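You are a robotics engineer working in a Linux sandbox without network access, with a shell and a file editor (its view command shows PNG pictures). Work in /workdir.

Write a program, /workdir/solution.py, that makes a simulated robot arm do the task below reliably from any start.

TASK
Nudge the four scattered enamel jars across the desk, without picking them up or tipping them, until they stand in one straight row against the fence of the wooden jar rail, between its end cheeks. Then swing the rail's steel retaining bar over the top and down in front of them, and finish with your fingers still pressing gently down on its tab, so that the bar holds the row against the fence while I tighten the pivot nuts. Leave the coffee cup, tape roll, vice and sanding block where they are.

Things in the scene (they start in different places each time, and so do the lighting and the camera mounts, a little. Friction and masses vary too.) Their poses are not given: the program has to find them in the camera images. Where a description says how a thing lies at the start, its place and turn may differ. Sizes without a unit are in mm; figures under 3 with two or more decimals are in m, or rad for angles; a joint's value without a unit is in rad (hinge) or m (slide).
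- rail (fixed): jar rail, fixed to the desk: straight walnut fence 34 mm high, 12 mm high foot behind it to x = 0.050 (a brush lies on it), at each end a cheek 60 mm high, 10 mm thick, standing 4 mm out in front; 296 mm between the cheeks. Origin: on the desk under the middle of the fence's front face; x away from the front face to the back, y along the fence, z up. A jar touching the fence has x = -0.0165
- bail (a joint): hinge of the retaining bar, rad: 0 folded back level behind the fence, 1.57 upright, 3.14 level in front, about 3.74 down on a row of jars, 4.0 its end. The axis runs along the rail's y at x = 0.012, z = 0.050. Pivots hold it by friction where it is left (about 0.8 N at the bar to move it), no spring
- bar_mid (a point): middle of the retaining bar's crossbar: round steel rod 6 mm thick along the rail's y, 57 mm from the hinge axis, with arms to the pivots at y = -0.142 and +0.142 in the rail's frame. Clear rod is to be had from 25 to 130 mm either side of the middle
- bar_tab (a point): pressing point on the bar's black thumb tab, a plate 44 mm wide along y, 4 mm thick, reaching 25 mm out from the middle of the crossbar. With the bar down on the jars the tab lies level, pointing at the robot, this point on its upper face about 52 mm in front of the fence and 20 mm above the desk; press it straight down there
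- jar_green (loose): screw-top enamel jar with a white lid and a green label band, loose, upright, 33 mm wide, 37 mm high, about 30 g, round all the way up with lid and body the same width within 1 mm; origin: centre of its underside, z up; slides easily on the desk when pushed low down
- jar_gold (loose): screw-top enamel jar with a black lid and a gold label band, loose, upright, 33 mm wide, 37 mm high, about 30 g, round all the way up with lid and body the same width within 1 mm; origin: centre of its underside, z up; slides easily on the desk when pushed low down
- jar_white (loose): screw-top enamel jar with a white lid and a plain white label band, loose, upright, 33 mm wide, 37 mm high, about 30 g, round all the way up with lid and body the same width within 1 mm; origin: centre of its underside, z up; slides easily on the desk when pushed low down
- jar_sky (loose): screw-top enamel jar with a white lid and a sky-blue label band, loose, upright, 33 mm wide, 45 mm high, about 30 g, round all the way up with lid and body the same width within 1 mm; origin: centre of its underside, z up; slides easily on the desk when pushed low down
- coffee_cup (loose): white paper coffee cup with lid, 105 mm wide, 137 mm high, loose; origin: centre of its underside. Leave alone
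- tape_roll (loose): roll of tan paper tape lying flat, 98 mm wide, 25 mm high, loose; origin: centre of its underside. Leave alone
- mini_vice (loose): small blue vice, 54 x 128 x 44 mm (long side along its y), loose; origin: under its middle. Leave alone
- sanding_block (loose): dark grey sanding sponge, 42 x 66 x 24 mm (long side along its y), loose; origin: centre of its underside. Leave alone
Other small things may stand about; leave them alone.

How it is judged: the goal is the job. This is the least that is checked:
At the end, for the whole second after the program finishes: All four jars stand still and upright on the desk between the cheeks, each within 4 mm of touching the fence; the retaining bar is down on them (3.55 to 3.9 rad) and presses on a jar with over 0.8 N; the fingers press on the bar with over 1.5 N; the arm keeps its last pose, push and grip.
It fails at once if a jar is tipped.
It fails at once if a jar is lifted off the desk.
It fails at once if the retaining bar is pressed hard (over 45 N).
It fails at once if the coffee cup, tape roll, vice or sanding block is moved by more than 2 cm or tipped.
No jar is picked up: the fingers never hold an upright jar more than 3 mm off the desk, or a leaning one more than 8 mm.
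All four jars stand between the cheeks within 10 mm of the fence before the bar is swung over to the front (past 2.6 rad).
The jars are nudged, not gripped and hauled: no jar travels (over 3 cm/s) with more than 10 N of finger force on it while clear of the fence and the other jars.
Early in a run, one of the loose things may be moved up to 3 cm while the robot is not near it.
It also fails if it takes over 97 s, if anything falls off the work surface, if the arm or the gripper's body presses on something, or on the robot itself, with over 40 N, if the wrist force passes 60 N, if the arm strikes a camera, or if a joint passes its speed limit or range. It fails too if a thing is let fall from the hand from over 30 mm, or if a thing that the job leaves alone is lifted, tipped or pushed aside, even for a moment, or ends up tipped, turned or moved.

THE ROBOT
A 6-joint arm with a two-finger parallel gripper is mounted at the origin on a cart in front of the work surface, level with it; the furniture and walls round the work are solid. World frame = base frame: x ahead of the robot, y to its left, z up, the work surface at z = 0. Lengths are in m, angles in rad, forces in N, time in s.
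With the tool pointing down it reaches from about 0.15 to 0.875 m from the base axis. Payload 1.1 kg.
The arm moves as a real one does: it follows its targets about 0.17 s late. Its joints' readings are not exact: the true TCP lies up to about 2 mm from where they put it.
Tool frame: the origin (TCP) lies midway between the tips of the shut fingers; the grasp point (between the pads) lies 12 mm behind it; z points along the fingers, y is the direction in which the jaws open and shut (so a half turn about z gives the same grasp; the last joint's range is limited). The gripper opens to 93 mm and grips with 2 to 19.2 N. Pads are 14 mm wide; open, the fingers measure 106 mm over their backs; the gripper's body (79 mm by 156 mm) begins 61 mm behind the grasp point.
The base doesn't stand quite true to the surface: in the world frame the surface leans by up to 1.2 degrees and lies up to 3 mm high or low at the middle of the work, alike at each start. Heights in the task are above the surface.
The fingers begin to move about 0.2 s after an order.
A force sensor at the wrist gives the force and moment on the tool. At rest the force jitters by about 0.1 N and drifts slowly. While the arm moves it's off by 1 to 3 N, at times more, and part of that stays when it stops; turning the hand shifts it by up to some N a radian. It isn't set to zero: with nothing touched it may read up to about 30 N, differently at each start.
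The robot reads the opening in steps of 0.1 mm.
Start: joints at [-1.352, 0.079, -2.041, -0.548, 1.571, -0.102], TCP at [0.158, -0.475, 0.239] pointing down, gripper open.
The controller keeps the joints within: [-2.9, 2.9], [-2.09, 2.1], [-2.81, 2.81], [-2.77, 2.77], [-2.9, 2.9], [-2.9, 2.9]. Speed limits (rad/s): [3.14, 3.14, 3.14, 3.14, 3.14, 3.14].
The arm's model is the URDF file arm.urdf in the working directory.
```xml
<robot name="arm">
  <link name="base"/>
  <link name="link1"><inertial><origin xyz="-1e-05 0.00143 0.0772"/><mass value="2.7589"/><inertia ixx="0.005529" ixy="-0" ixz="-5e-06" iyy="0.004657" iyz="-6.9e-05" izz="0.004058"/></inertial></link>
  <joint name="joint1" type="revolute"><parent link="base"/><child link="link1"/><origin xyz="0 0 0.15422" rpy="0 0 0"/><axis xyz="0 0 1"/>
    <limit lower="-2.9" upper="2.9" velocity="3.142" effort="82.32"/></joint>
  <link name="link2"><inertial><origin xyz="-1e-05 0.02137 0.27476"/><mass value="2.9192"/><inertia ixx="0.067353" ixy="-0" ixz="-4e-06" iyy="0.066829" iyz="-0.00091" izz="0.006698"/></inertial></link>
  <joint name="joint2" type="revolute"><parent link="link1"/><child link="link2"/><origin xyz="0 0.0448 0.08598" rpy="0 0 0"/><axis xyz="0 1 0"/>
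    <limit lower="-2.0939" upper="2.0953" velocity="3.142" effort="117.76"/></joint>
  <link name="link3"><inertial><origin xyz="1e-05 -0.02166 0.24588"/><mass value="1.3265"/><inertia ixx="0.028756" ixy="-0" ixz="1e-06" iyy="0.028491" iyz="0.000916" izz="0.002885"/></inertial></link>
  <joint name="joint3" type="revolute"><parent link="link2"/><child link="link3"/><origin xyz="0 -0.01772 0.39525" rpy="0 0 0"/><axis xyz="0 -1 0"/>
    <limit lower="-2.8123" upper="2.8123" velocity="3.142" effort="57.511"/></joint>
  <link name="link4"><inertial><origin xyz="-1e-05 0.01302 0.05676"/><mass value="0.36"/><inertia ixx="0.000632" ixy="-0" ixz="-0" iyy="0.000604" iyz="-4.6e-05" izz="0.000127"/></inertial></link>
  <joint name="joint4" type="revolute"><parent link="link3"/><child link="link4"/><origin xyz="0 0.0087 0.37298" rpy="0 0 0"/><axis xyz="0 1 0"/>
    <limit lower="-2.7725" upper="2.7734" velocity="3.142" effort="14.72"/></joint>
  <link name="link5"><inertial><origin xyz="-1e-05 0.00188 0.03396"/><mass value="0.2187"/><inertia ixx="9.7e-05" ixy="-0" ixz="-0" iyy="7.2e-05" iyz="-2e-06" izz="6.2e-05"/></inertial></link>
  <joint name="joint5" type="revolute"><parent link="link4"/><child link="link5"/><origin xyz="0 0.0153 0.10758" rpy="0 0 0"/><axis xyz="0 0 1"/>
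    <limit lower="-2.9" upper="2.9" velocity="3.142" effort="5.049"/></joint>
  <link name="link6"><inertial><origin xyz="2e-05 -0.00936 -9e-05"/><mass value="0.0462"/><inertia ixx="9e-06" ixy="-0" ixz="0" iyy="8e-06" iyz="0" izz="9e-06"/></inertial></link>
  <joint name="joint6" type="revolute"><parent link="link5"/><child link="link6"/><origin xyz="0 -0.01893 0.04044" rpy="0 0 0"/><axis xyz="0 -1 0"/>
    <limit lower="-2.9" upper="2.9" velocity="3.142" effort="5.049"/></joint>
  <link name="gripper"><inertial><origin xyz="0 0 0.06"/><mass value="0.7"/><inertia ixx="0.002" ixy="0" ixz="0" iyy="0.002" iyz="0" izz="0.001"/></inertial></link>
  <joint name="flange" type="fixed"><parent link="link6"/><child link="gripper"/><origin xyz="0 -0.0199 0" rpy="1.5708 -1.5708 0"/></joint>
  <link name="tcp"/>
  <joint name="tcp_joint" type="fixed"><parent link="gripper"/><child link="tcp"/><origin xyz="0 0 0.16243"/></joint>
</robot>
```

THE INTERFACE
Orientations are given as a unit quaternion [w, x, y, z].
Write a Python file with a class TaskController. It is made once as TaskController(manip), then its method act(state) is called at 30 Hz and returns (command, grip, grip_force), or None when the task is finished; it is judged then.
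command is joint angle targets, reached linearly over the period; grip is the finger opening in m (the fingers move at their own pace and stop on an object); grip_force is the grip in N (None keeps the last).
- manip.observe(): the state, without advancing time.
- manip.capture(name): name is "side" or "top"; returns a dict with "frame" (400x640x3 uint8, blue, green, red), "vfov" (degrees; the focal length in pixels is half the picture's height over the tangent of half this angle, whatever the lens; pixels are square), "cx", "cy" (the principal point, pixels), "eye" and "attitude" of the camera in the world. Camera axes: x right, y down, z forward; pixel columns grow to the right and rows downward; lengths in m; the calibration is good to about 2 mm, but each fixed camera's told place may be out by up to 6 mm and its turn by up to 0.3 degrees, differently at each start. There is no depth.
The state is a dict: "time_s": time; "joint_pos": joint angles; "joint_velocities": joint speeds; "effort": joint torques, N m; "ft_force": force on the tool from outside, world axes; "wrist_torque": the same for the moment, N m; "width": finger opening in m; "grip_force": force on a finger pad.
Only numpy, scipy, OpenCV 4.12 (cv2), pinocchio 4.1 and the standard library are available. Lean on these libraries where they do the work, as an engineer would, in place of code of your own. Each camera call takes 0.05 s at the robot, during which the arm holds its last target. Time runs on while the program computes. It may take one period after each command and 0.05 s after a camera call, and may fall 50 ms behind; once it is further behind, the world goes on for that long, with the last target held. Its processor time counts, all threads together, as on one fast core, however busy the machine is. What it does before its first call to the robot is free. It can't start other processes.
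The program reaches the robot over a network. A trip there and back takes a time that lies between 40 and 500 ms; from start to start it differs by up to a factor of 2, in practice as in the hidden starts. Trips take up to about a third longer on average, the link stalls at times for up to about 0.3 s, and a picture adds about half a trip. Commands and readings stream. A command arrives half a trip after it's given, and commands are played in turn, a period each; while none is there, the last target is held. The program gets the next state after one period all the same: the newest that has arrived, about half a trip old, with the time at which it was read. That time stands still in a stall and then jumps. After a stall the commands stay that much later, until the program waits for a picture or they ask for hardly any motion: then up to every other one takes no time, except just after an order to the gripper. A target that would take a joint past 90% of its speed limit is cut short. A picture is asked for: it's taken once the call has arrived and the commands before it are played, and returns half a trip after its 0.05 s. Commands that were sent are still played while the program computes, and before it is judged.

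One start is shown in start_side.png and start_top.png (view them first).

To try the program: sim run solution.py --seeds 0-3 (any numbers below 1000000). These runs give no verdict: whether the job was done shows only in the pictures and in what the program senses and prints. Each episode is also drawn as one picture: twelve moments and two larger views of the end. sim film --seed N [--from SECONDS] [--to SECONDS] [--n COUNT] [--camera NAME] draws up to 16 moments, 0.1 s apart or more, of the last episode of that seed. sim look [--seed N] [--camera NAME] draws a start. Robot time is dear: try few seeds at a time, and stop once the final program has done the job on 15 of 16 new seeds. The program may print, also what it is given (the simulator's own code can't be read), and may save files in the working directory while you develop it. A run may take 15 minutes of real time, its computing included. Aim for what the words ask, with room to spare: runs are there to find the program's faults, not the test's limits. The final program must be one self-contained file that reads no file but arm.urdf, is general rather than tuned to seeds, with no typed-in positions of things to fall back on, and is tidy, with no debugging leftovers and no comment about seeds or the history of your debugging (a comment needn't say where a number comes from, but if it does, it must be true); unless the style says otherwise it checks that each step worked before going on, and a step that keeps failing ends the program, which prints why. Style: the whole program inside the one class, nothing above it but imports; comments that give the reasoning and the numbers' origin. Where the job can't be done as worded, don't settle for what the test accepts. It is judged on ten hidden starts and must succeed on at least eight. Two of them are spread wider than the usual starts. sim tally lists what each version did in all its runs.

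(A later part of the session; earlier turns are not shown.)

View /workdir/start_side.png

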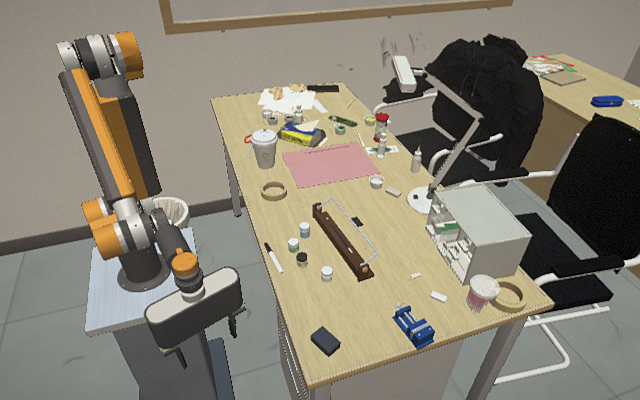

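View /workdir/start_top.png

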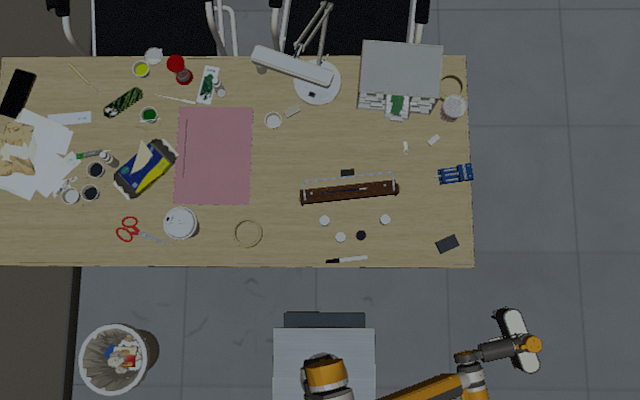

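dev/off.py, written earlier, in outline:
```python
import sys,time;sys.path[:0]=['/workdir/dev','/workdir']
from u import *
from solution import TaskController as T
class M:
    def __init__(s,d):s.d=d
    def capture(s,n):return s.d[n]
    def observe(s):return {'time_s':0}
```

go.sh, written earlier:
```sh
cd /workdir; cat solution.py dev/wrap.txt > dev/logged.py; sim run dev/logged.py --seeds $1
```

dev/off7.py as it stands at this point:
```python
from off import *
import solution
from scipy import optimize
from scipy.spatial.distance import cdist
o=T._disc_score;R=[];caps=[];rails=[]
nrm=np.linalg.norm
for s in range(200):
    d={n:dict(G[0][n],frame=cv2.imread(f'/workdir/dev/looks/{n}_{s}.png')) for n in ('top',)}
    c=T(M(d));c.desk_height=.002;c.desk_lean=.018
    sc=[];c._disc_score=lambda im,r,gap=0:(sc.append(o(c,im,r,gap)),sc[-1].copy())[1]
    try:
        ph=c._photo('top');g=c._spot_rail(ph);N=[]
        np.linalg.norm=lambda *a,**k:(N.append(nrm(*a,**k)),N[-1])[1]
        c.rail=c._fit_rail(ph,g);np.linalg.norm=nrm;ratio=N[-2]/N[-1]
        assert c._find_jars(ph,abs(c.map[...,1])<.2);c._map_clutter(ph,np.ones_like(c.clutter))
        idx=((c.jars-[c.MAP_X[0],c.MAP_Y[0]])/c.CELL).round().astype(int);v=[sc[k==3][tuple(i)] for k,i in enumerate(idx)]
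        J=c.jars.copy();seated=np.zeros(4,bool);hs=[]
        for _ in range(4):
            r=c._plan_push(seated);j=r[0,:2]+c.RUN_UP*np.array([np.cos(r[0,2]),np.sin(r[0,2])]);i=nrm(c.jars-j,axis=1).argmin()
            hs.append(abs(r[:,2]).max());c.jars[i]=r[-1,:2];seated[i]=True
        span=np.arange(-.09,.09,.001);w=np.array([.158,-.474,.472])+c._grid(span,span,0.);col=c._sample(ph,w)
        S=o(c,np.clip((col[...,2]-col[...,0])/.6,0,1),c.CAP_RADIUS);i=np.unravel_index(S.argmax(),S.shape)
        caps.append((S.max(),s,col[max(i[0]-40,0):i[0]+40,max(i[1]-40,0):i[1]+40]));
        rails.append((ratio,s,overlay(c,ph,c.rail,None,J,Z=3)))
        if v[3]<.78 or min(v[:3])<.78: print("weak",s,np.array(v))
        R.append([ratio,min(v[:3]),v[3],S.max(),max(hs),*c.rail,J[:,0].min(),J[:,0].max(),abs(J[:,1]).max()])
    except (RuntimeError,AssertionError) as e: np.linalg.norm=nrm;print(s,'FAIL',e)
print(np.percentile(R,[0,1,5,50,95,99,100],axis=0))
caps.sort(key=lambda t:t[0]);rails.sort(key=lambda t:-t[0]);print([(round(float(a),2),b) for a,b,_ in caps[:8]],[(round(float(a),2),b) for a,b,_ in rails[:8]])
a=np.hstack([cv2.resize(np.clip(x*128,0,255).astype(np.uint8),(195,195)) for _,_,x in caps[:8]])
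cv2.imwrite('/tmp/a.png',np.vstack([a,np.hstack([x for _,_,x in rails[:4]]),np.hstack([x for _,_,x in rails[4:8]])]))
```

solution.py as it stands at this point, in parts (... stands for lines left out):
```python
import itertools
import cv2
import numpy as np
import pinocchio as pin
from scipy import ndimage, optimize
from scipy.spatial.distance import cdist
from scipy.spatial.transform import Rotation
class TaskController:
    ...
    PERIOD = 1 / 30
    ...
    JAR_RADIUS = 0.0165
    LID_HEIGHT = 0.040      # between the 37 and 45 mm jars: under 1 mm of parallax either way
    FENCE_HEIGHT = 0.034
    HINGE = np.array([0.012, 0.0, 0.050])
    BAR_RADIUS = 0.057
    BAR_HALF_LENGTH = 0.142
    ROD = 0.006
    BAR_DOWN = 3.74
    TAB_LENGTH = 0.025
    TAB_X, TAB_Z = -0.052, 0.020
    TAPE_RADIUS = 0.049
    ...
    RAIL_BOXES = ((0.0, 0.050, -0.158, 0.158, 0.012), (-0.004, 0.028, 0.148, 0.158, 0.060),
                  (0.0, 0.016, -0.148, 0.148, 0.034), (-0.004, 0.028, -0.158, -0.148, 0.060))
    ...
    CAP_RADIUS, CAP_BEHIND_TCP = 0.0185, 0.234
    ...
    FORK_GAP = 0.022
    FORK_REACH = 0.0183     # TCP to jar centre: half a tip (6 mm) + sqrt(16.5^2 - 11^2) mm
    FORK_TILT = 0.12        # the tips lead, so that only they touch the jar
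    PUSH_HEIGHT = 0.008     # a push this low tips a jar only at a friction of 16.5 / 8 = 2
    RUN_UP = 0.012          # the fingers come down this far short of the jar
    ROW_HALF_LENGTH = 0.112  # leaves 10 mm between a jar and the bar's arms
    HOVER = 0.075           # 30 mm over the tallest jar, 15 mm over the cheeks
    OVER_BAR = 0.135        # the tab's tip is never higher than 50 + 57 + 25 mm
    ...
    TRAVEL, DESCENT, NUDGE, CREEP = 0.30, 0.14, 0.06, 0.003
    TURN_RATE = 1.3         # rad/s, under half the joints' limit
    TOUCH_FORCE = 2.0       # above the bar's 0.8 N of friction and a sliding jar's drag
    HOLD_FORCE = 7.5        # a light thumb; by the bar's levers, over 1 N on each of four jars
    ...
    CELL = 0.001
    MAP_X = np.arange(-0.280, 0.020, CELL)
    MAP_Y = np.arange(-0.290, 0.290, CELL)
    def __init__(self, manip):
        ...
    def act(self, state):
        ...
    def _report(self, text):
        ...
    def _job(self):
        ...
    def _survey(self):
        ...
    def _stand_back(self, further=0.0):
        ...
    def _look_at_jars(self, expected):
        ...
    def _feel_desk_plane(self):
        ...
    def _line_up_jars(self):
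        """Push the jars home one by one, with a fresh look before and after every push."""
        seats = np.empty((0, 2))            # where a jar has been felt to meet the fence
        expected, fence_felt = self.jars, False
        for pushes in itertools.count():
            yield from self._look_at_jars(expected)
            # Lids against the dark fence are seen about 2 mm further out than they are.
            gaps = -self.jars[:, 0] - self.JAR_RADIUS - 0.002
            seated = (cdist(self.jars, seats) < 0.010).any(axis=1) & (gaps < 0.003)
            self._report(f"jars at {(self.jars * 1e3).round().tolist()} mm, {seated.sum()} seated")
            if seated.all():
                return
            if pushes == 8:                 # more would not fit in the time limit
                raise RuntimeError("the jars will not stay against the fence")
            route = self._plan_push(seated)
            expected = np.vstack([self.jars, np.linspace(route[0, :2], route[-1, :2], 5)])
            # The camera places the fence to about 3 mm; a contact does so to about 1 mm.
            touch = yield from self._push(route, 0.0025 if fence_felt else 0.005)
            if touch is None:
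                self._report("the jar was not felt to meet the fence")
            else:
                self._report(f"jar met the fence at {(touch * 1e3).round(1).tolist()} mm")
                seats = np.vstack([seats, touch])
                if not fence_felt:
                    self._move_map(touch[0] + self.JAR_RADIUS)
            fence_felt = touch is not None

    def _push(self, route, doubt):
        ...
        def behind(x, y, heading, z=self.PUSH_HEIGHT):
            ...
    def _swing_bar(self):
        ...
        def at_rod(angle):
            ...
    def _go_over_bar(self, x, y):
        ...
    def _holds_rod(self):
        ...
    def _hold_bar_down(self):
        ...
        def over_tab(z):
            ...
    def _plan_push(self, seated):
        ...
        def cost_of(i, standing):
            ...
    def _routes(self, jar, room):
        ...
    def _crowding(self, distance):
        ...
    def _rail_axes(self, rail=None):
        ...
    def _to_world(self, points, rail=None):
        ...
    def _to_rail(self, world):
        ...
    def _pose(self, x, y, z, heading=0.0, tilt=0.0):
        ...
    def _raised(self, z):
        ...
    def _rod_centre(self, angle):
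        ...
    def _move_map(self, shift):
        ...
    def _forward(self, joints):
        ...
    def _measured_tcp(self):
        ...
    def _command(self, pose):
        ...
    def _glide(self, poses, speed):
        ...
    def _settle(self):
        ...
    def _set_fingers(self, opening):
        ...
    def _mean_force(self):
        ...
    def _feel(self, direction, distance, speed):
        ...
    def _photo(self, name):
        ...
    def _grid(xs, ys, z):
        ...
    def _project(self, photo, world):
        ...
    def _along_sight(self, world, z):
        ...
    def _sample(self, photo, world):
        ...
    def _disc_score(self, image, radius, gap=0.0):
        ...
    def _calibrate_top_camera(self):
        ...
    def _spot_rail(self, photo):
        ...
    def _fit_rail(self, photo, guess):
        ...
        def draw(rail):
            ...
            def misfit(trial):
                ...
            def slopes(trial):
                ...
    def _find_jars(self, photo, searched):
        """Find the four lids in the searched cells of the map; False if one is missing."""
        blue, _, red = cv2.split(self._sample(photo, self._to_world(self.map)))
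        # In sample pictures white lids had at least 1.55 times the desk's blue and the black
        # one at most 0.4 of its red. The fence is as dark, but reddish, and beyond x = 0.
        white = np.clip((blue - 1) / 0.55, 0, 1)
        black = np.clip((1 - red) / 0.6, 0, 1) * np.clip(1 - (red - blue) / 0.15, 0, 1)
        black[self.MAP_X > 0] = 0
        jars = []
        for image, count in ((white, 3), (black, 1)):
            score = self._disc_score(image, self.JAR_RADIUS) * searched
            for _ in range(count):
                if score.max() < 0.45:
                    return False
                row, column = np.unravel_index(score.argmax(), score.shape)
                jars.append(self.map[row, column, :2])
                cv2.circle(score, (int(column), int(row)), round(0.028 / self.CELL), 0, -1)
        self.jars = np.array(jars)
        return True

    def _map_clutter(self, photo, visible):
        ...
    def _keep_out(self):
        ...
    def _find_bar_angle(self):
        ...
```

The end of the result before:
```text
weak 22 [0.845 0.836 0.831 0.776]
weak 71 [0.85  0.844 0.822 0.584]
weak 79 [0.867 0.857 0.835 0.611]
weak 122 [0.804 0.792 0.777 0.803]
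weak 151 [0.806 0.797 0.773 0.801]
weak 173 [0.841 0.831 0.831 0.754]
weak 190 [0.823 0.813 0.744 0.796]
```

```bash
cd /workdir; sh dev/go.sh 71; cat > dev/lid.py <<'E'
from off import *
ims=[]
for k in sys.argv[1:]:
    f=sorted(glob.glob('/workdir/dev/data/r_*'))[int(k)]
    log,shots,fin=pickle.load(open(f,'rb'))
    tops=[s for s in shots if s[0]=='top'];c=T(M({}));c.__dict__.update(fin);o=T._disc_score;row=[]
    for n in (0,len(tops)-1):
        sc=[];c._disc_score=lambda im,r,gap=0:(sc.append(o(c,im,r,gap)),sc[-1].copy())[1]
        c.manip.d={'top':tops[n][1]};ph=c._photo('top');m=(c.map[...,0]>(-.16 if n==0 else -.06))&(abs(c.map[...,1])<.15)
        ok=c._find_jars(ph,m);S=sc[1]*m;i=np.unravel_index(S.argmax(),S.shape);col=c._sample(ph,c._to_world(c.map))
        b=S.max();cv2.circle(S,(int(i[1]),int(i[0])),28,0,-1)
        print(k,n,ok,'black %.2f next %.2f'%(b,S.max()),c.map[i][:2],col[i[0]-6:i[0]+6,i[1]-6:i[1]+6].mean((0,1)))
        row.append(cv2.resize(np.clip(col*128,0,255).astype(np.uint8)[:120:-1,460:120:-1],None,fx=2,fy=2))
    ims.append(np.hstack(row))
cv2.imwrite('/tmp/a.png',np.vstack(ims))
E
python3 dev/lid.py 3 5 6 -1
```

View /tmp/a.png

```text
seed 71: ran (50.39 s, 0.33 s of it while the program computed)
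  peaks (forces smoothed over 0.04 s; joint_speed as a share of its limit): {'wrist_N': 11.41, 'joint_speed': 0.3}
  printed:
    /workdir/dev/data/r_1799226722149447090.pkl
      3.0 s  top camera out by [-4.0, 4.0] mm
     12.2 s  rail at [ 0.5956 -0.1216  0.0282], desk 1.0 mm high, leaning 1.04 deg
     14.1 s  jars at [[-65.0, 90.0], [-83.0, 42.0], [-123.0, -97.0], [-126.0, -24.0]] mm, 0 seated
     20.7 s  jar met the fence at [-16.5, 42.0] mm
     22.4 s  jars at [[-65.0, 90.0], [-123.0, -97.0], [-18.0, 41.0], [-126.0, -24.0]] mm, 1 seated
     27.9 s  jar met the fence at [-16.7, 90.0] mm
     29.6 s  jars at [[-18.0, 87.0], [-123.0, -97.0], [-18.0, 41.0], [-126.0, -24.0]] mm, 2 seated
     36.3 s  jar met the fence at [-16.2, -97.1] mm
     38.0 s  jars at [[-17.0, 87.0], [-19.0, -98.0], [-18.0, 41.0], [-126.0, -24.0]] mm, 3 seated
     44.6 s  jar met the fence at [-16.0, -24.1] mm
     48.5 s  STOPPED: a jar has gone out of sight
seed 71 drawn, picture: /workdir/pics/film_16_71.png
1 run
3 0 True black 0.81 next 0.14 [-0.088 -0.025] [0.44  0.356 0.339]
3 7 True black 0.69 next 0.15 [-0.02  -0.024] [0.435 0.365 0.347]
5 0 True black 0.80 next 0.20 [-0.08   0.097] [0.384 0.316 0.311]
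5 7 True black 0.71 next 0.19 [-0.019  0.096] [0.376 0.311 0.304]
6 0 True black 0.81 next 0.20 [-0.101  0.026] [0.418 0.379 0.37 ]
6 7 True black 0.71 next 0.19 [-0.019  0.028] [0.425 0.381 0.37 ]
-1 0 True black 0.57 next 0.16 [-0.126 -0.024] [0.62  0.584 0.572]
-1 8 False black 0.44 next 0.15 [-0.019 -0.025] [0.602 0.573 0.566]
```

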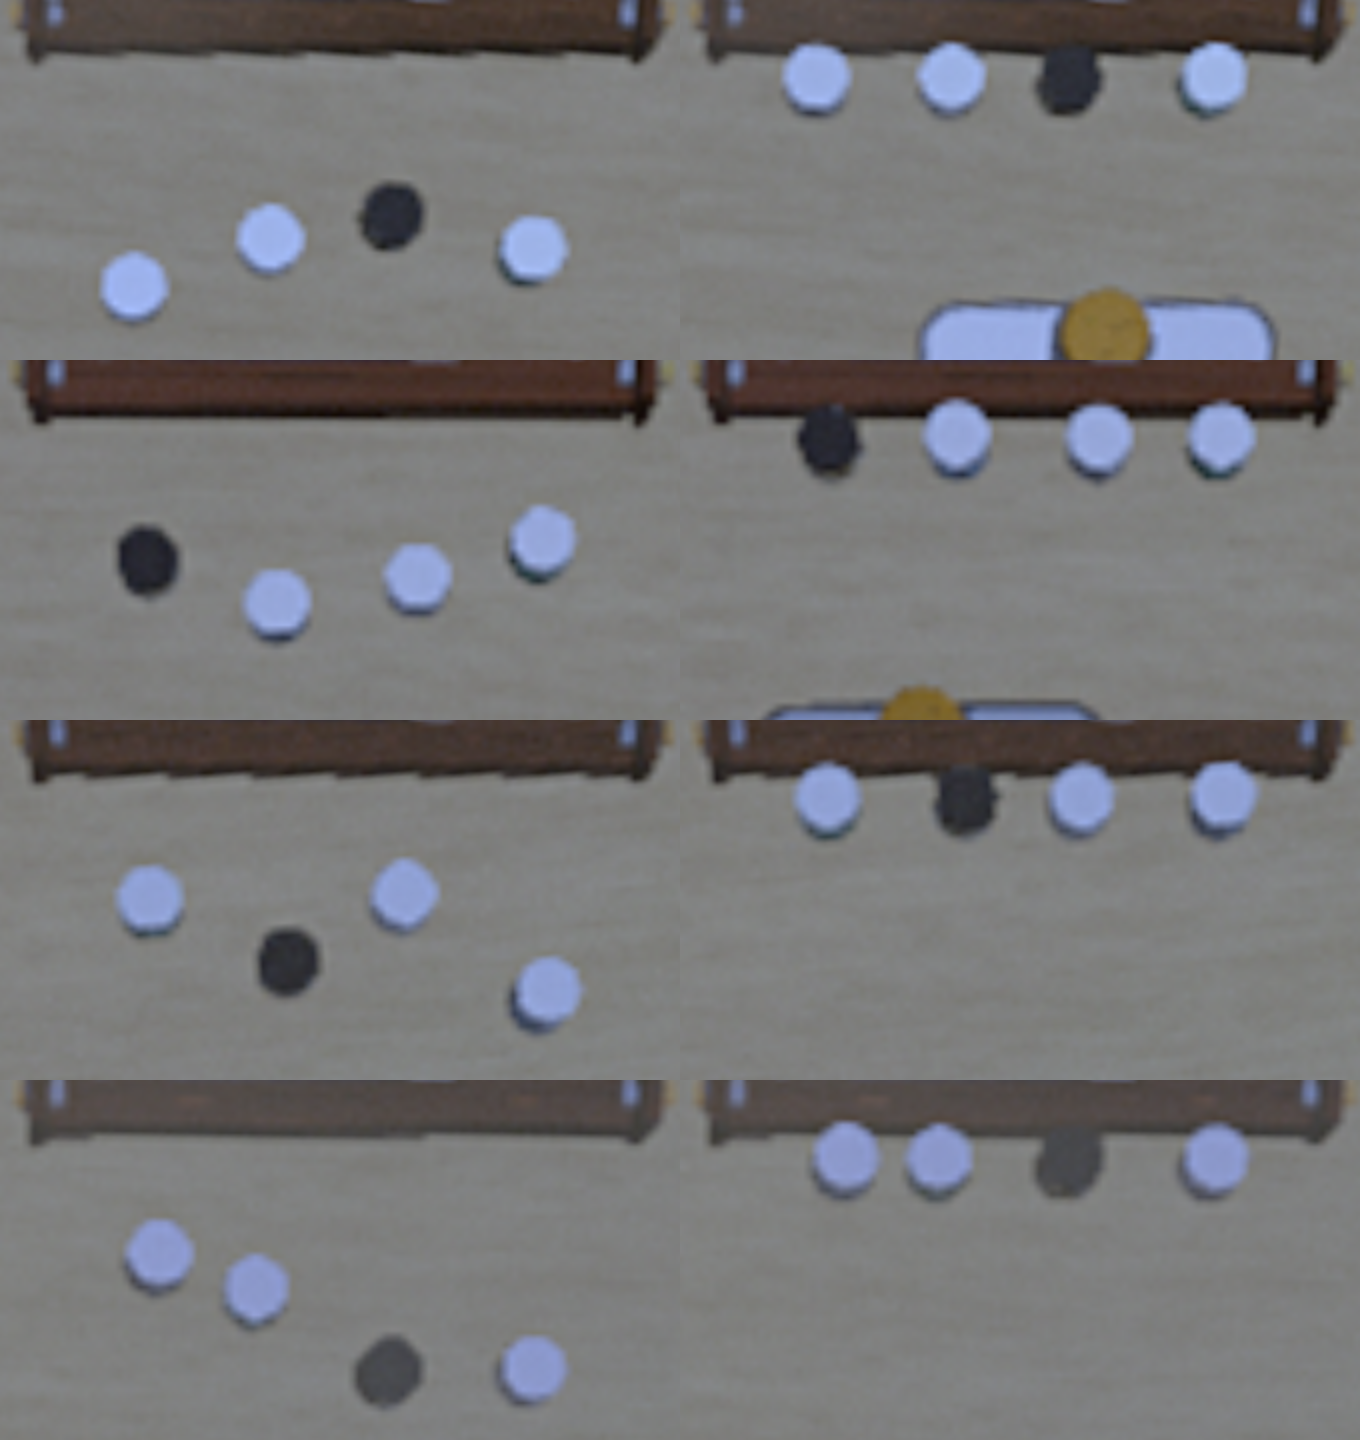

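```bash
cd /workdir; python3 - <<'E'
s=open('solution.py').read()
def rep(a,b):
    global s
    assert s.count(a)==1,(s.count(a),a); s=s.replace(a,b)
rep("""        # In sample pictures white lids had at least 1.55 times the desk's blue and the black
        # one at most 0.4 of its red. The fence is as dark, but reddish, and beyond x = 0.""",
"""        # Even in hazy light a white lid has about 1.5 times the desk's blue and the black one
        # under 0.6 of its red. The fence is as dark, but reddish, and beyond x = 0.""")
rep("np.clip((1 - red) / 0.6, 0, 1) *","np.clip((1 - red) / 0.5, 0, 1) *")
rep("                if score.max() < 0.45:\n","                if score.max() < 0.3:       # a clear lid scores 0.8, the bare fence 0.2\n")
open('solution.py','w').write(s)
E
python3 dev/lid.py 0 1 3 5 6 7 8 -1; OMP_NUM_THREADS=1 python3 dev/off7.py
cat > dev/bar.py <<'E'
from off import *
from scipy import ndimage
g1=ndimage.gaussian_filter1d;an=np.arange(-.1,4,.01)
def go(c,tag):
    sc=[];ndimage.gaussian_filter1d=lambda *a:(sc.append(g1(*a)),sc[-1])[1]
    try:a=c._find_bar_angle()
    except RuntimeError: a=an[sc[0].argmax()]
    return tag,round(a,2),round(sc[0].max(),2),round(sc[0][abs(an-a)>.4].max(),2)
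for f in sorted(glob.glob('/workdir/dev/data/r_*')):
    log,shots,fin=pickle.load(open(f,'rb'));S=[s for s in shots if s[0]=='side'];c=T(M({'top':[s for s in shots if s[0]=='top'][-1][1],'side':S[0][1]}));c.__dict__.update(fin)
    c.side_rail=c._fit_rail(c._photo('side'),c.rail);print(*go(c,f[-8:]))
R=[]
for s in list(range(60))+[71,79]:
    try:
        d={n:dict(G[0][n],frame=cv2.imread(f'/workdir/dev/looks/{n}_{s}.png')) for n in ('top','side')}
        c=T(M(d));c.desk_height=.002;c.desk_lean=.018
        ph=c._photo('top');c.rail=c._fit_rail(ph,c._spot_rail(ph));ps=c._photo('side');c.side_rail=c._fit_rail(ps,c._spot_rail(ps));R.append(go(c,s))
    except RuntimeError as e: print(s,e)
print(np.array(sorted(R,key=lambda r:r[2])[:8]));print(np.array(sorted(R,key=lambda r:r[2]-r[3])[:5]))
E
for s in 71 79; do p=$(sim look --seed $s --camera side | awk '{print $2}'); mv $p dev/looks/side_$s.png; done; python3 dev/bar.py
```

```text
0 0 True black 0.80 next 0.16 [-0.101 -0.087] [0.345 0.228 0.188]
0 6 True black 0.67 next 0.19 [-0.02  -0.086] [0.341 0.236 0.19 ]
1 0 True black 0.86 next 0.14 [-0.125  0.038] [0.358 0.261 0.242]
1 7 True black 0.78 next 0.18 [-0.019  0.037] [0.347 0.256 0.233]
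3 0 True black 0.82 next 0.16 [-0.088 -0.025] [0.44  0.356 0.339]
3 7 True black 0.69 next 0.18 [-0.02  -0.024] [0.435 0.365 0.347]
5 0 True black 0.79 next 0.22 [-0.08   0.097] [0.384 0.316 0.311]
5 7 True black 0.70 next 0.21 [-0.019  0.096] [0.376 0.311 0.304]
6 0 True black 0.82 next 0.23 [-0.101  0.026] [0.418 0.379 0.37 ]
6 7 True black 0.70 next 0.22 [-0.02   0.028] [0.425 0.381 0.37 ]
7 0 True black 0.85 next 0.16 [-0.084 -0.029] [0.305 0.223 0.2  ]
7 7 True black 0.75 next 0.21 [-0.02  -0.029] [0.314 0.224 0.2  ]
8 0 True black 0.84 next 0.11 [-0.085  0.103] [0.381 0.269 0.233]
8 7 True black 0.79 next 0.14 [-0.019  0.103] [0.381 0.267 0.233]
-1 0 True black 0.69 next 0.19 [-0.126 -0.024] [0.62  0.584 0.572]
-1 8 True black 0.53 next 0.18 [-0.019 -0.025] [0.602 0.573 0.566]
weak 9 [0.837 0.836 0.82  0.771]
weak 22 [0.845 0.836 0.831 0.775]
weak 71 [0.85  0.844 0.822 0.701]
weak 74 [0.875 0.863 0.847 0.78 ]
weak 79 [0.867 0.857 0.835 0.732]
weak 122 [0.804 0.792 0.777 0.821]
weak 151 [0.806 0.797 0.773 0.83 ]
weak 190 [0.823 0.813 0.744 0.794]
[[ 0.166  0.744  0.701  0.696  0.     0.507 -0.195 -0.152 -0.126 -0.113  0.085]
 [ 0.173  0.777  0.77   0.726  0.     0.51  -0.174 -0.146 -0.125 -0.104  0.086]
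 [ 0.184  0.813  0.793  0.795  0.     0.525 -0.151 -0.137 -0.123 -0.094  0.089]
 [ 0.22   0.841  0.832  0.828  0.     0.573 -0.052 -0.023 -0.114 -0.067  0.101]
 [ 0.247  0.878  0.857  0.84   0.108  0.621  0.044  0.082 -0.09  -0.059  0.108]
 [ 0.261  0.892  0.862  0.849  0.229  0.629  0.057  0.105 -0.082 -0.058  0.109]
 [ 0.286  0.894  0.864  0.851  0.264  0.636  0.062  0.11  -0.08  -0.057  0.111]]
[(0.7, 86), (0.72, 58), (0.73, 199), (0.73, 138), (0.75, 20), (0.76, 153), (0.76, 136), (0.78, 66)] [(0.29, 190), (0.28, 177), (0.26, 101), (0.26, 173), (0.25, 22), (0.25, 134), (0.25, 156), (0.25, 77)]
3382.pkl 0.59 1.3 0.59
3854.pkl 0.88 1.29 0.51
1788.pkl 0.86 1.25 0.55
4892.pkl 0.91 1.06 0.44
1454.pkl 0.92 1.31 0.52
5968.pkl 0.86 1.25 0.55
0789.pkl 0.92 1.31 0.52
5439.pkl 0.69 1.16 0.6
3231.pkl 0.41 1.27 0.67
7090.pkl 0.51 1.16 0.54
[[15.    0.74  0.76  0.53]
 [40.    0.81  0.84  0.47]
 [49.    0.76  0.84  0.48]
 [12.    0.62  0.86  0.75]
 [ 2.    0.8   0.87  0.56]
 [71.    0.2   0.88  0.71]
 [24.    0.82  0.89  0.59]
 [26.    0.9   0.89  0.51]]
[[59.    0.15  0.98  0.89]
 [57.    0.57  0.97  0.87]
 [12.    0.62  0.86  0.75]
 [20.    0.68  0.98  0.86]
 [71.    0.2   0.88  0.71]]
```

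```bash
cd /workdir; sed -i 's/ & (gaps < 0.003)/ \& (gaps < 0.004)/' solution.py; grep -n "gaps <" solution.py; sim run solution.py --seeds 1000-1003
```

```text
198:            seated = (cdist(self.jars, seats) < 0.010).any(axis=1) & (gaps < 0.004)
seed 1000: ran (64.4 s, 0.36 s of it while the program computed)
  peaks (forces smoothed over 0.04 s; joint_speed as a share of its limit): {'wrist_N': 11.69, 'joint_speed': 0.41}
  printed:
      3.7 s  top camera out by [4.0, 3.0] mm
     12.3 s  rail at [ 0.6166  0.0106 -0.0737], desk 3.4 mm high, leaning 1.05 deg
     14.3 s  jars at [[-113.0, -103.0], [-69.0, -24.0], [-85.0, 102.0], [-65.0, 36.0]] mm, 0 seated
     21.8 s  jar met the fence at [-15.9, -103.0] mm
     23.6 s  jars at [[-69.0, -24.0], [-85.0, 102.0], [-18.0, -104.0], [-65.0, 36.0]] mm, 1 seated
     29.2 s  jar met the fence at [-16.8, -24.1] mm
     30.8 s  jars at [[-17.0, -24.0], [-85.0, 102.0], [-18.0, -104.0], [-64.0, 36.0]] mm, 2 seated
     36.8 s  jar met the fence at [-16.8, 102.0] mm
     38.5 s  jars at [[-17.0, -24.0], [-18.0, 101.0], [-18.0, -104.0], [-65.0, 36.0]] mm, 3 seated
     44.0 s  jar met the fence at [-16.6, 36.0] mm
     45.6 s  jars at [[-17.0, -24.0], [-18.0, 101.0], [-18.0, -104.0], [-19.0, 34.0]] mm, 4 seated
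     46.2 s  bar at 0.72 rad
     52.3 s  fingers 5.8 mm apart, rod held: True
     62.9 s  DONE: pressing with 6.6 N, tab 18.9 mm high
seed 1001: ran (65.75 s, 0.38 s of it while the program computed)
  peaks (forces smoothed over 0.04 s; joint_speed as a share of its limit): {'wrist_N': 11.97, 'joint_speed': 0.36}
  printed:
      3.3 s  top camera out by [-1.0, -6.0] mm
     12.0 s  rail at [ 0.5697 -0.0404  0.0811], desk 2.5 mm high, leaning 1.04 deg
     13.9 s  jars at [[-66.0, 86.0], [-113.0, -95.0], [-109.0, 32.0], [-116.0, -40.0]] mm, 0 seated
     20.2 s  jar met the fence at [-16.7, 86.0] mm
     21.9 s  jars at [[-113.0, -95.0], [-18.0, 85.0], [-109.0, 32.0], [-116.0, -40.0]] mm, 1 seated
     28.7 s  jar met the fence at [-15.5, -95.1] mm
     30.3 s  jars at [[-109.0, 32.0], [-18.0, 85.0], [-18.0, -95.0], [-116.0, -40.0]] mm, 2 seated
     36.8 s  jar met the fence at [-16.1, 32.0] mm
     38.4 s  jars at [[-18.0, 85.0], [-18.0, 32.0], [-18.0, -95.0], [-116.0, -40.0]] mm, 3 seated
     45.0 s  jar met the fence at [-15.7, -40.0] mm
     46.6 s  jars at [[-18.0, 85.0], [-18.0, 32.0], [-18.0, -95.0], [-19.0, -39.0]] mm, 4 seated
     47.2 s  bar at 0.45 rad
     53.7 s  fingers 5.8 mm apart, rod held: True
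     64.3 s  DONE: pressing with 6.7 N, tab 19.1 mm high
seed 1002: ran (62.69 s, 0.38 s of it while the program computed)
  peaks (forces smoothed over 0.04 s; joint_speed as a share of its limit): {'wrist_N': 10.81, 'joint_speed': 0.39}
  printed:
      2.9 s  top camera out by [2.0, -6.0] mm
     12.1 s  rail at [ 0.5632 -0.1553 -0.0261], desk 0.4 mm high, leaning 1.04 deg
     13.9 s  jars at [[-73.0, 89.0], [-89.0, -105.0], [-100.0, -24.0], [-64.0, 28.0]] mm, 0 seated
     20.9 s  jar met the fence at [-14.7, 89.0] mm
     22.4 s  jars at [[-100.0, -24.0], [-89.0, -105.0], [-18.0, 90.0], [-64.0, 28.0]] mm, 1 seated
     28.3 s  jar met the fence at [-17.0, -24.1] mm
     29.9 s  jars at [[-18.0, 90.0], [-89.0, -105.0], [-18.0, -24.0], [-64.0, 28.0]] mm, 2 seated
     35.6 s  jar met the fence at [-16.9, -105.1] mm
     37.1 s  jars at [[-18.0, -103.0], [-18.0, 90.0], [-18.0, -24.0], [-64.0, 28.0]] mm, 3 seated
     42.6 s  jar met the fence at [-16.4, 28.0] mm
     44.1 s  jars at [[-18.0, -103.0], [-18.0, 90.0], [-18.0, -24.0], [-20.0, 31.0]] mm, 4 seated
     44.6 s  bar at 0.59 rad
     50.9 s  fingers 5.8 mm apart, rod held: True
     61.2 s  DONE: pressing with 6.5 N, tab 19.2 mm high
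seed 1003: ran (65.25 s, 0.39 s of it while the program computed)
  peaks (forces smoothed over 0.04 s; joint_speed as a share of its limit): {'wrist_N': 13.62, 'joint_speed': 0.39}
  printed:
      3.5 s  top camera out by [1.0, 7.0] mm
     12.5 s  rail at [ 0.5682 -0.0887  0.0399], desk 1.6 mm high, leaning 1.04 deg
     14.4 s  jars at [[-79.0, -38.0], [-79.0, -101.0], [-91.0, 105.0], [-73.0, 31.0]] mm, 0 seated
     21.2 s  jar met the fence at [-16.3, -38.0] mm
     22.9 s  jars at [[-79.0, -101.0], [-17.0, -39.0], [-91.0, 105.0], [-73.0, 31.0]] mm, 1 seated
     28.6 s  jar met the fence at [-16.5, -101.1] mm
     30.7 s  jars at [[-17.0, -39.0], [-91.0, 105.0], [-18.0, -102.0], [-73.0, 31.0]] mm, 2 seated
     37.0 s  jar met the fence at [-16.3, 105.0] mm
     38.7 s  jars at [[-17.0, -39.0], [-18.0, 103.0], [-18.0, -102.0], [-73.0, 31.0]] mm, 3 seated
     44.4 s  jar met the fence at [-16.3, 30.9] mm
     46.1 s  jars at [[-17.0, -39.0], [-18.0, 103.0], [-18.0, -102.0], [-21.0, 31.0]] mm, 4 seated
     46.8 s  bar at 0.87 rad
     52.8 s  fingers 5.8 mm apart, rod held: True
     63.7 s  DONE: pressing with 6.6 N, tab 18.7 mm high
seed 1000 drawn, picture: /workdir/pics/film_20_1000.png
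seed 1001 drawn, picture: /workdir/pics/film_20_1001.png
seed 1002 drawn, picture: /workdir/pics/film_20_1002.png
seed 1003 drawn, picture: /workdir/pics/film_20_1003.png
4 run
```

View /workdir/pics/film_20_1003.png

```bash
cd /workdir; for r in 1004-1007 1008-1011; do sim run solution.py --seeds $r | tee -a dev/final.txt | grep -v -e "met the fence at" -e " [123] seated"; done
```

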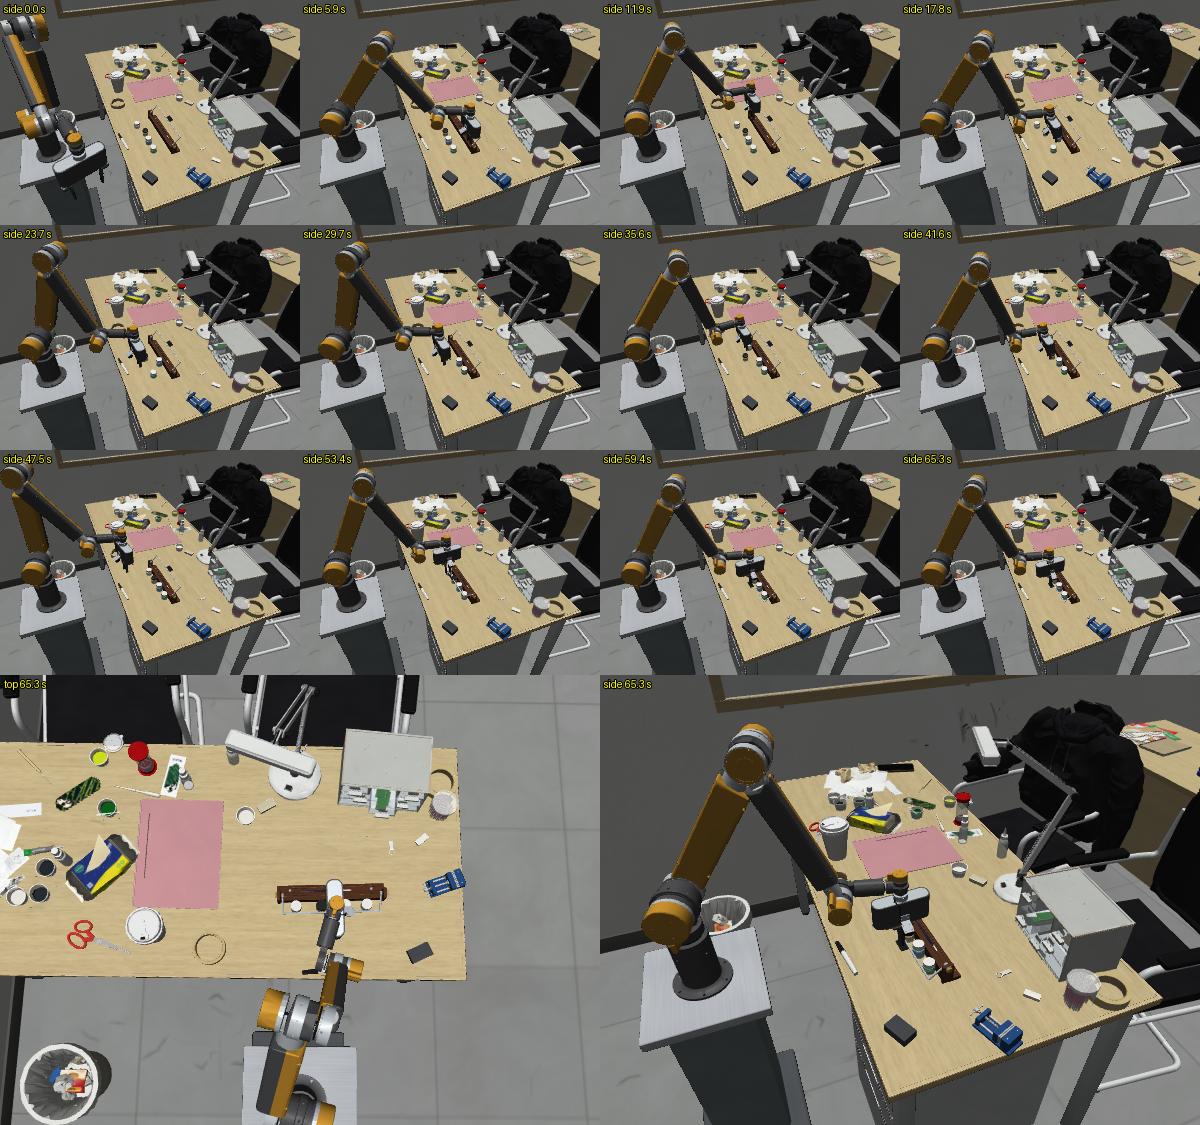

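```text
seed 1004: ran (63.81 s, 0.36 s of it while the program computed)
  peaks (forces smoothed over 0.04 s; joint_speed as a share of its limit): {'wrist_N': 10.94, 'joint_speed': 0.37}
  printed:
      3.4 s  top camera out by [-3.0, -5.0] mm
     12.3 s  rail at [ 0.5919 -0.0791 -0.0331], desk 1.8 mm high, leaning 1.04 deg
     14.2 s  jars at [[-93.0, 27.0], [-69.0, -107.0], [-77.0, 108.0], [-74.0, -29.0]] mm, 0 seated
     44.9 s  jars at [[-17.0, -109.0], [-18.0, 107.0], [-18.0, 25.0], [-19.0, -28.0]] mm, 4 seated
     45.6 s  bar at 0.78 rad
     51.6 s  fingers 5.8 mm apart, rod held: True
     62.3 s  DONE: pressing with 6.5 N, tab 19.1 mm high
seed 1005: ran (66.69 s, 0.36 s of it while the program computed)
  peaks (forces smoothed over 0.04 s; joint_speed as a share of its limit): {'wrist_N': 13.85, 'joint_speed': 0.39}
  printed:
      3.4 s  top camera out by [-4.0, -6.0] mm
     12.5 s  rail at [ 0.5586 -0.0984  0.0341], desk 1.4 mm high, leaning 1.04 deg
     14.5 s  jars at [[-62.0, -106.0], [-102.0, -24.0], [-94.0, 31.0], [-117.0, 104.0]] mm, 0 seated
     47.5 s  jars at [[-17.0, -22.0], [-18.0, 32.0], [-18.0, -105.0], [-20.0, 105.0]] mm, 4 seated
     48.2 s  bar at 0.91 rad
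     54.1 s  fingers 5.8 mm apart, rod held: True
     65.2 s  DONE: pressing with 6.8 N, tab 19.0 mm high
seed 1006: ran (62.72 s, 0.37 s of it while the program computed)
  peaks (forces smoothed over 0.04 s; joint_speed as a share of its limit): {'wrist_N': 9.39, 'joint_speed': 0.36}
  printed:
      3.2 s  top camera out by [2.0, 3.0] mm
     11.8 s  rail at [ 0.5732 -0.063  -0.0604], desk 2.1 mm high, leaning 1.04 deg
     13.6 s  jars at [[-94.0, -24.0], [-95.0, 40.0], [-68.0, 100.0], [-106.0, -99.0]] mm, 0 seated
     44.8 s  jars at [[-18.0, -25.0], [-18.0, 39.0], [-17.0, 98.0], [-20.0, -98.0]] mm, 4 seated
     45.3 s  bar at 0.88 rad
     51.0 s  fingers 5.8 mm apart, rod held: True
     61.3 s  DONE: pressing with 6.6 N, tab 18.6 mm high
seed 1007: ran (64.23 s, 0.34 s of it while the program computed)
  peaks (forces smoothed over 0.04 s; joint_speed as a share of its limit): {'wrist_N': 10.58, 'joint_speed': 0.41}
  printed:
      3.5 s  top camera out by [-3.0, -1.0] mm
     12.1 s  rail at [ 0.6048  0.0246 -0.0712], desk 3.6 mm high, leaning 1.05 deg
     14.1 s  jars at [[-109.0, 106.0], [-123.0, -26.0], [-68.0, -99.0], [-92.0, 43.0]] mm, 0 seated
     45.6 s  jars at [[-18.0, 107.0], [-18.0, -99.0], [-18.0, -27.0], [-20.0, 42.0]] mm, 4 seated
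     46.2 s  bar at 0.75 rad
     52.2 s  fingers 5.8 mm apart, rod held: True
     62.8 s  DONE: pressing with 6.6 N, tab 19.2 mm high
seed 1004 drawn, picture: /workdir/pics/film_24_1004.png
seed 1005 drawn, picture: /workdir/pics/film_24_1005.png
seed 1006 drawn, picture: /workdir/pics/film_24_1006.png
seed 1007 drawn, picture: /workdir/pics/film_24_1007.png
4 run
seed 1008: ran (66.81 s, 0.26 s of it while the program computed)
  peaks (forces smoothed over 0.04 s; joint_speed as a share of its limit): {'wrist_N': 12.14, 'joint_speed': 0.36}
  printed:
      3.7 s  top camera out by [7.0, 1.0] mm
     12.4 s  rail at [ 5.866e-01 -5.000e-04  1.187e-01], desk 3.2 mm high, leaning 1.05 deg
     14.4 s  jars at [[-99.0, -40.0], [-71.0, 31.0], [-104.0, 91.0], [-73.0, -98.0]] mm, 0 seated
     47.1 s  jars at [[-18.0, 30.0], [-18.0, 89.0], [-18.0, -41.0], [-20.0, -97.0]] mm, 4 seated
     47.8 s  bar at 0.99 rad
     53.7 s  fingers 5.8 mm apart, rod held: True
     65.3 s  DONE: pressing with 6.9 N, tab 18.7 mm high
seed 1009: ran (61.4 s, 0.3 s of it while the program computed)
  peaks (forces smoothed over 0.04 s; joint_speed as a share of its limit): {'wrist_N': 9.19, 'joint_speed': 0.42}
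  printed:
      3.2 s  top camera out by [1.0, -4.0] mm
     11.2 s  rail at [ 0.5641  0.0292 -0.05  ], desk 3.7 mm high, leaning 1.05 deg
     13.0 s  jars at [[-116.0, -22.0], [-108.0, 29.0], [-86.0, -96.0], [-97.0, 91.0]] mm, 0 seated
     44.4 s  jars at [[-18.0, -95.0], [-17.0, 31.0], [-18.0, -22.0], [-20.0, 90.0]] mm, 4 seated
     44.8 s  bar at 0.89 rad
     50.5 s  fingers 5.8 mm apart, rod held: True
     60.0 s  DONE: pressing with 6.7 N, tab 19.3 mm high
seed 1010: ran (62.93 s, 0.28 s of it while the program computed)
  peaks (forces smoothed over 0.04 s; joint_speed as a share of its limit): {'wrist_N': 9.87, 'joint_speed': 0.36}
  printed:
      3.2 s  top camera out by [-2.0, 3.0] mm
     11.6 s  rail at [0.5752 0.0156 0.1129], desk 3.5 mm high, leaning 1.05 deg
     13.4 s  jars at [[-61.0, 38.0], [-84.0, -39.0], [-122.0, 88.0], [-80.0, -99.0]] mm, 0 seated
     44.6 s  jars at [[-17.0, 37.0], [-18.0, -41.0], [-18.0, 86.0], [-20.0, -99.0]] mm, 4 seated
     45.0 s  bar at 0.92 rad
     50.7 s  fingers 5.8 mm apart, rod held: True
     61.5 s  DONE: pressing with 6.1 N, tab 18.6 mm high
seed 1011: ran (61.78 s, 0.29 s of it while the program computed)
  peaks (forces smoothed over 0.04 s; joint_speed as a share of its limit): {'wrist_N': 12.8, 'joint_speed': 0.43}
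  printed:
      3.4 s  top camera out by [10.0, 3.0] mm
     11.6 s  rail at [ 0.5622  0.0536 -0.1018], desk 4.2 mm high, leaning 1.05 deg
     13.4 s  jars at [[-81.0, 23.0], [-99.0, -99.0], [-92.0, -43.0], [-117.0, 96.0]] mm, 0 seated
     44.8 s  jars at [[-17.0, 23.0], [-18.0, -99.0], [-18.0, -43.0], [-19.0, 93.0]] mm, 4 seated
     45.2 s  bar at 0.43 rad
     52.0 s  fingers 5.8 mm apart, rod held: True
     60.3 s  DONE: pressing with 6.9 N, tab 19.3 mm high
seed 1008 drawn, picture: /workdir/pics/film_28_1008.png
seed 1009 drawn, picture: /workdir/pics/film_28_1009.png
seed 1010 drawn, picture: /workdir/pics/film_28_1010.png
seed 1011 drawn, picture: /workdir/pics/film_28_1011.png
4 run
```

```bash
cd /workdir; sim run solution.py --seeds 1012-1015 | tee -a dev/final.txt | grep -v -e "met the fence at" -e " [123] seated"; python3 - <<'E'
import cv2,glob,numpy as np
ims=[]
for s in range(1000,1016):
    im=cv2.imread(sorted(glob.glob(f'/workdir/pics/film_*_{s}.png'))[-1])
    t=np.hstack([im[835:965,235:415],im[865:995,860:990]]);t=cv2.resize(t,None,fx=1.6,fy=1.6,interpolation=cv2.INTER_CUBIC);cv2.putText(t,str(s),(3,15),0,.5,(0,0,255));ims.append(t)
cv2.imwrite('/tmp/a.png',np.vstack([np.hstack(ims[i*4:i*4+4]) for i in range(4)]))
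E
sim tally
```

View /tmp/a.png

```text
seed 1012: ran (65.13 s, 0.35 s of it while the program computed)
  peaks (forces smoothed over 0.04 s; joint_speed as a share of its limit): {'wrist_N': 11.55, 'joint_speed': 0.39}
  printed:
      3.3 s  top camera out by [7.0, 2.0] mm
     12.2 s  rail at [ 0.6066 -0.084   0.0828], desk 1.7 mm high, leaning 1.04 deg
     14.1 s  jars at [[-104.0, 89.0], [-83.0, -95.0], [-78.0, -27.0], [-86.0, 43.0]] mm, 0 seated
     45.8 s  jars at [[-18.0, -28.0], [-18.0, -96.0], [-18.0, 93.0], [-20.0, 48.0]] mm, 4 seated
     46.3 s  bar at 0.70 rad
     52.8 s  fingers 5.8 mm apart, rod held: True
     63.7 s  DONE: pressing with 6.7 N, tab 19.1 mm high
seed 1013: ran (63.52 s, 0.36 s of it while the program computed)
  peaks (forces smoothed over 0.04 s; joint_speed as a share of its limit): {'wrist_N': 11.5, 'joint_speed': 0.37}
  printed:
      3.3 s  top camera out by [0.0, 1.0] mm
     12.1 s  rail at [ 0.6001 -0.0501 -0.0143], desk 2.3 mm high, leaning 1.05 deg
     14.0 s  jars at [[-75.0, 41.0], [-87.0, 91.0], [-110.0, -98.0], [-93.0, -32.0]] mm, 0 seated
     44.7 s  jars at [[-17.0, 39.0], [-18.0, -99.0], [-18.0, 90.0], [-20.0, -32.0]] mm, 4 seated
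     45.2 s  bar at 0.83 rad
     51.4 s  fingers 5.8 mm apart, rod held: True
     62.1 s  DONE: pressing with 6.7 N, tab 19.0 mm high
seed 1014: ran (62.73 s, 0.37 s of it while the program computed)
  peaks (forces smoothed over 0.04 s; joint_speed as a share of its limit): {'wrist_N': 11.29, 'joint_speed': 0.38}
  printed:
      2.9 s  top camera out by [2.0, 4.0] mm
     11.9 s  rail at [ 0.5411 -0.1355  0.1203], desk 0.8 mm high, leaning 1.04 deg
     13.7 s  jars at [[-110.0, -88.0], [-89.0, -26.0], [-92.0, 35.0], [-66.0, 99.0]] mm, 0 seated
     44.8 s  jars at [[-18.0, 35.0], [-17.0, -25.0], [-18.0, -87.0], [-19.0, 100.0]] mm, 4 seated
     45.3 s  bar at 0.71 rad
     51.2 s  fingers 5.8 mm apart, rod held: True
     61.3 s  DONE: pressing with 6.6 N, tab 19.0 mm high
seed 1015: ran (63.95 s, 0.35 s of it while the program computed)
  peaks (forces smoothed over 0.04 s; joint_speed as a share of its limit): {'wrist_N': 10.51, 'joint_speed': 0.37}
  printed:
      3.4 s  top camera out by [-7.0, 8.0] mm
     12.0 s  rail at [ 0.573  -0.0324 -0.0984], desk 2.6 mm high, leaning 1.04 deg
     13.9 s  jars at [[-79.0, 37.0], [-105.0, -38.0], [-114.0, 105.0], [-119.0, -100.0]] mm, 0 seated
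     45.2 s  jars at [[-17.0, 104.0], [-18.0, 35.0], [-18.0, -39.0], [-20.0, -100.0]] mm, 4 seated
     45.8 s  bar at 0.41 rad
     52.2 s  fingers 5.8 mm apart, rod held: True
     62.5 s  DONE: pressing with 6.8 N, tab 19.2 mm high
seed 1012 drawn, picture: /workdir/pics/film_32_1012.png
seed 1013 drawn, picture: /workdir/pics/film_32_1013.png
seed 1014 drawn, picture: /workdir/pics/film_32_1014.png
seed 1015 drawn, picture: /workdir/pics/film_32_1015.png
4 run
version 1, dev/grab.py: 4 runs, on seeds 0-3; peak wrist force 0 N, highest fall 0 mm, largest shift of a thing to be left alone 0 mm
version 2, dev/probe.py: 1 runs, on seeds 1; peak wrist force 61 N, highest fall 0 mm, largest shift of a thing to be left alone 0 mm
version 3, dev/probe.py: 1 runs, on seeds 1; peak wrist force 20 N, highest fall 0 mm, largest shift of a thing to be left alone 0 mm
version 4, dev/logged.py: 1 runs, on seeds 1; peak wrist force 10 N, highest fall 0 mm, largest shift of a thing to be left alone 0 mm
version 5, dev/logged.py: 4 runs, on seeds 0,30,41,58; peak wrist force 13 N, highest fall 0 mm, largest shift of a thing to be left alone 0 mm
version 6, dev/logged.py: 4 runs, on seeds 3,30,45,58; peak wrist force 14 N, highest fall 0 mm, largest shift of a thing to be left alone 0 mm
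version 7, dev/logged.py: 1 runs, on seeds 71; peak wrist force 11 N, highest fall 0 mm, largest shift of a thing to be left alone 0 mm
version 8, solution.py as it stands: 16 runs, on seeds 1000-1015; peak wrist force 14 N, highest fall 0 mm, largest shift of a thing to be left alone 0 mm
```

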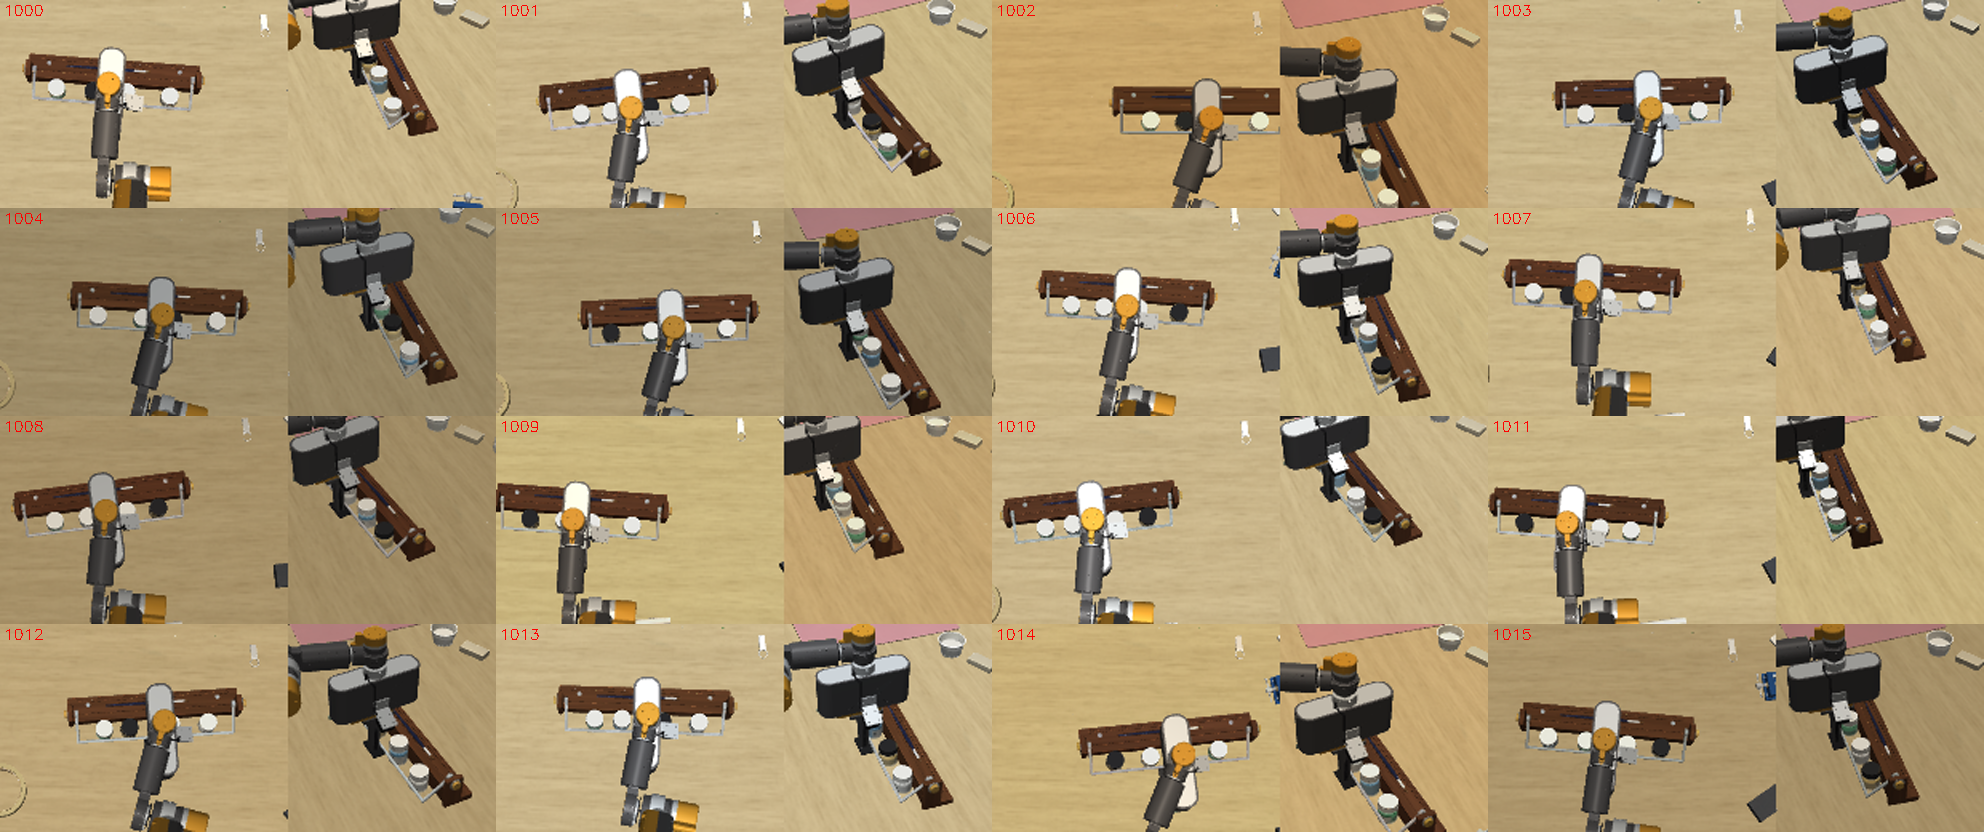

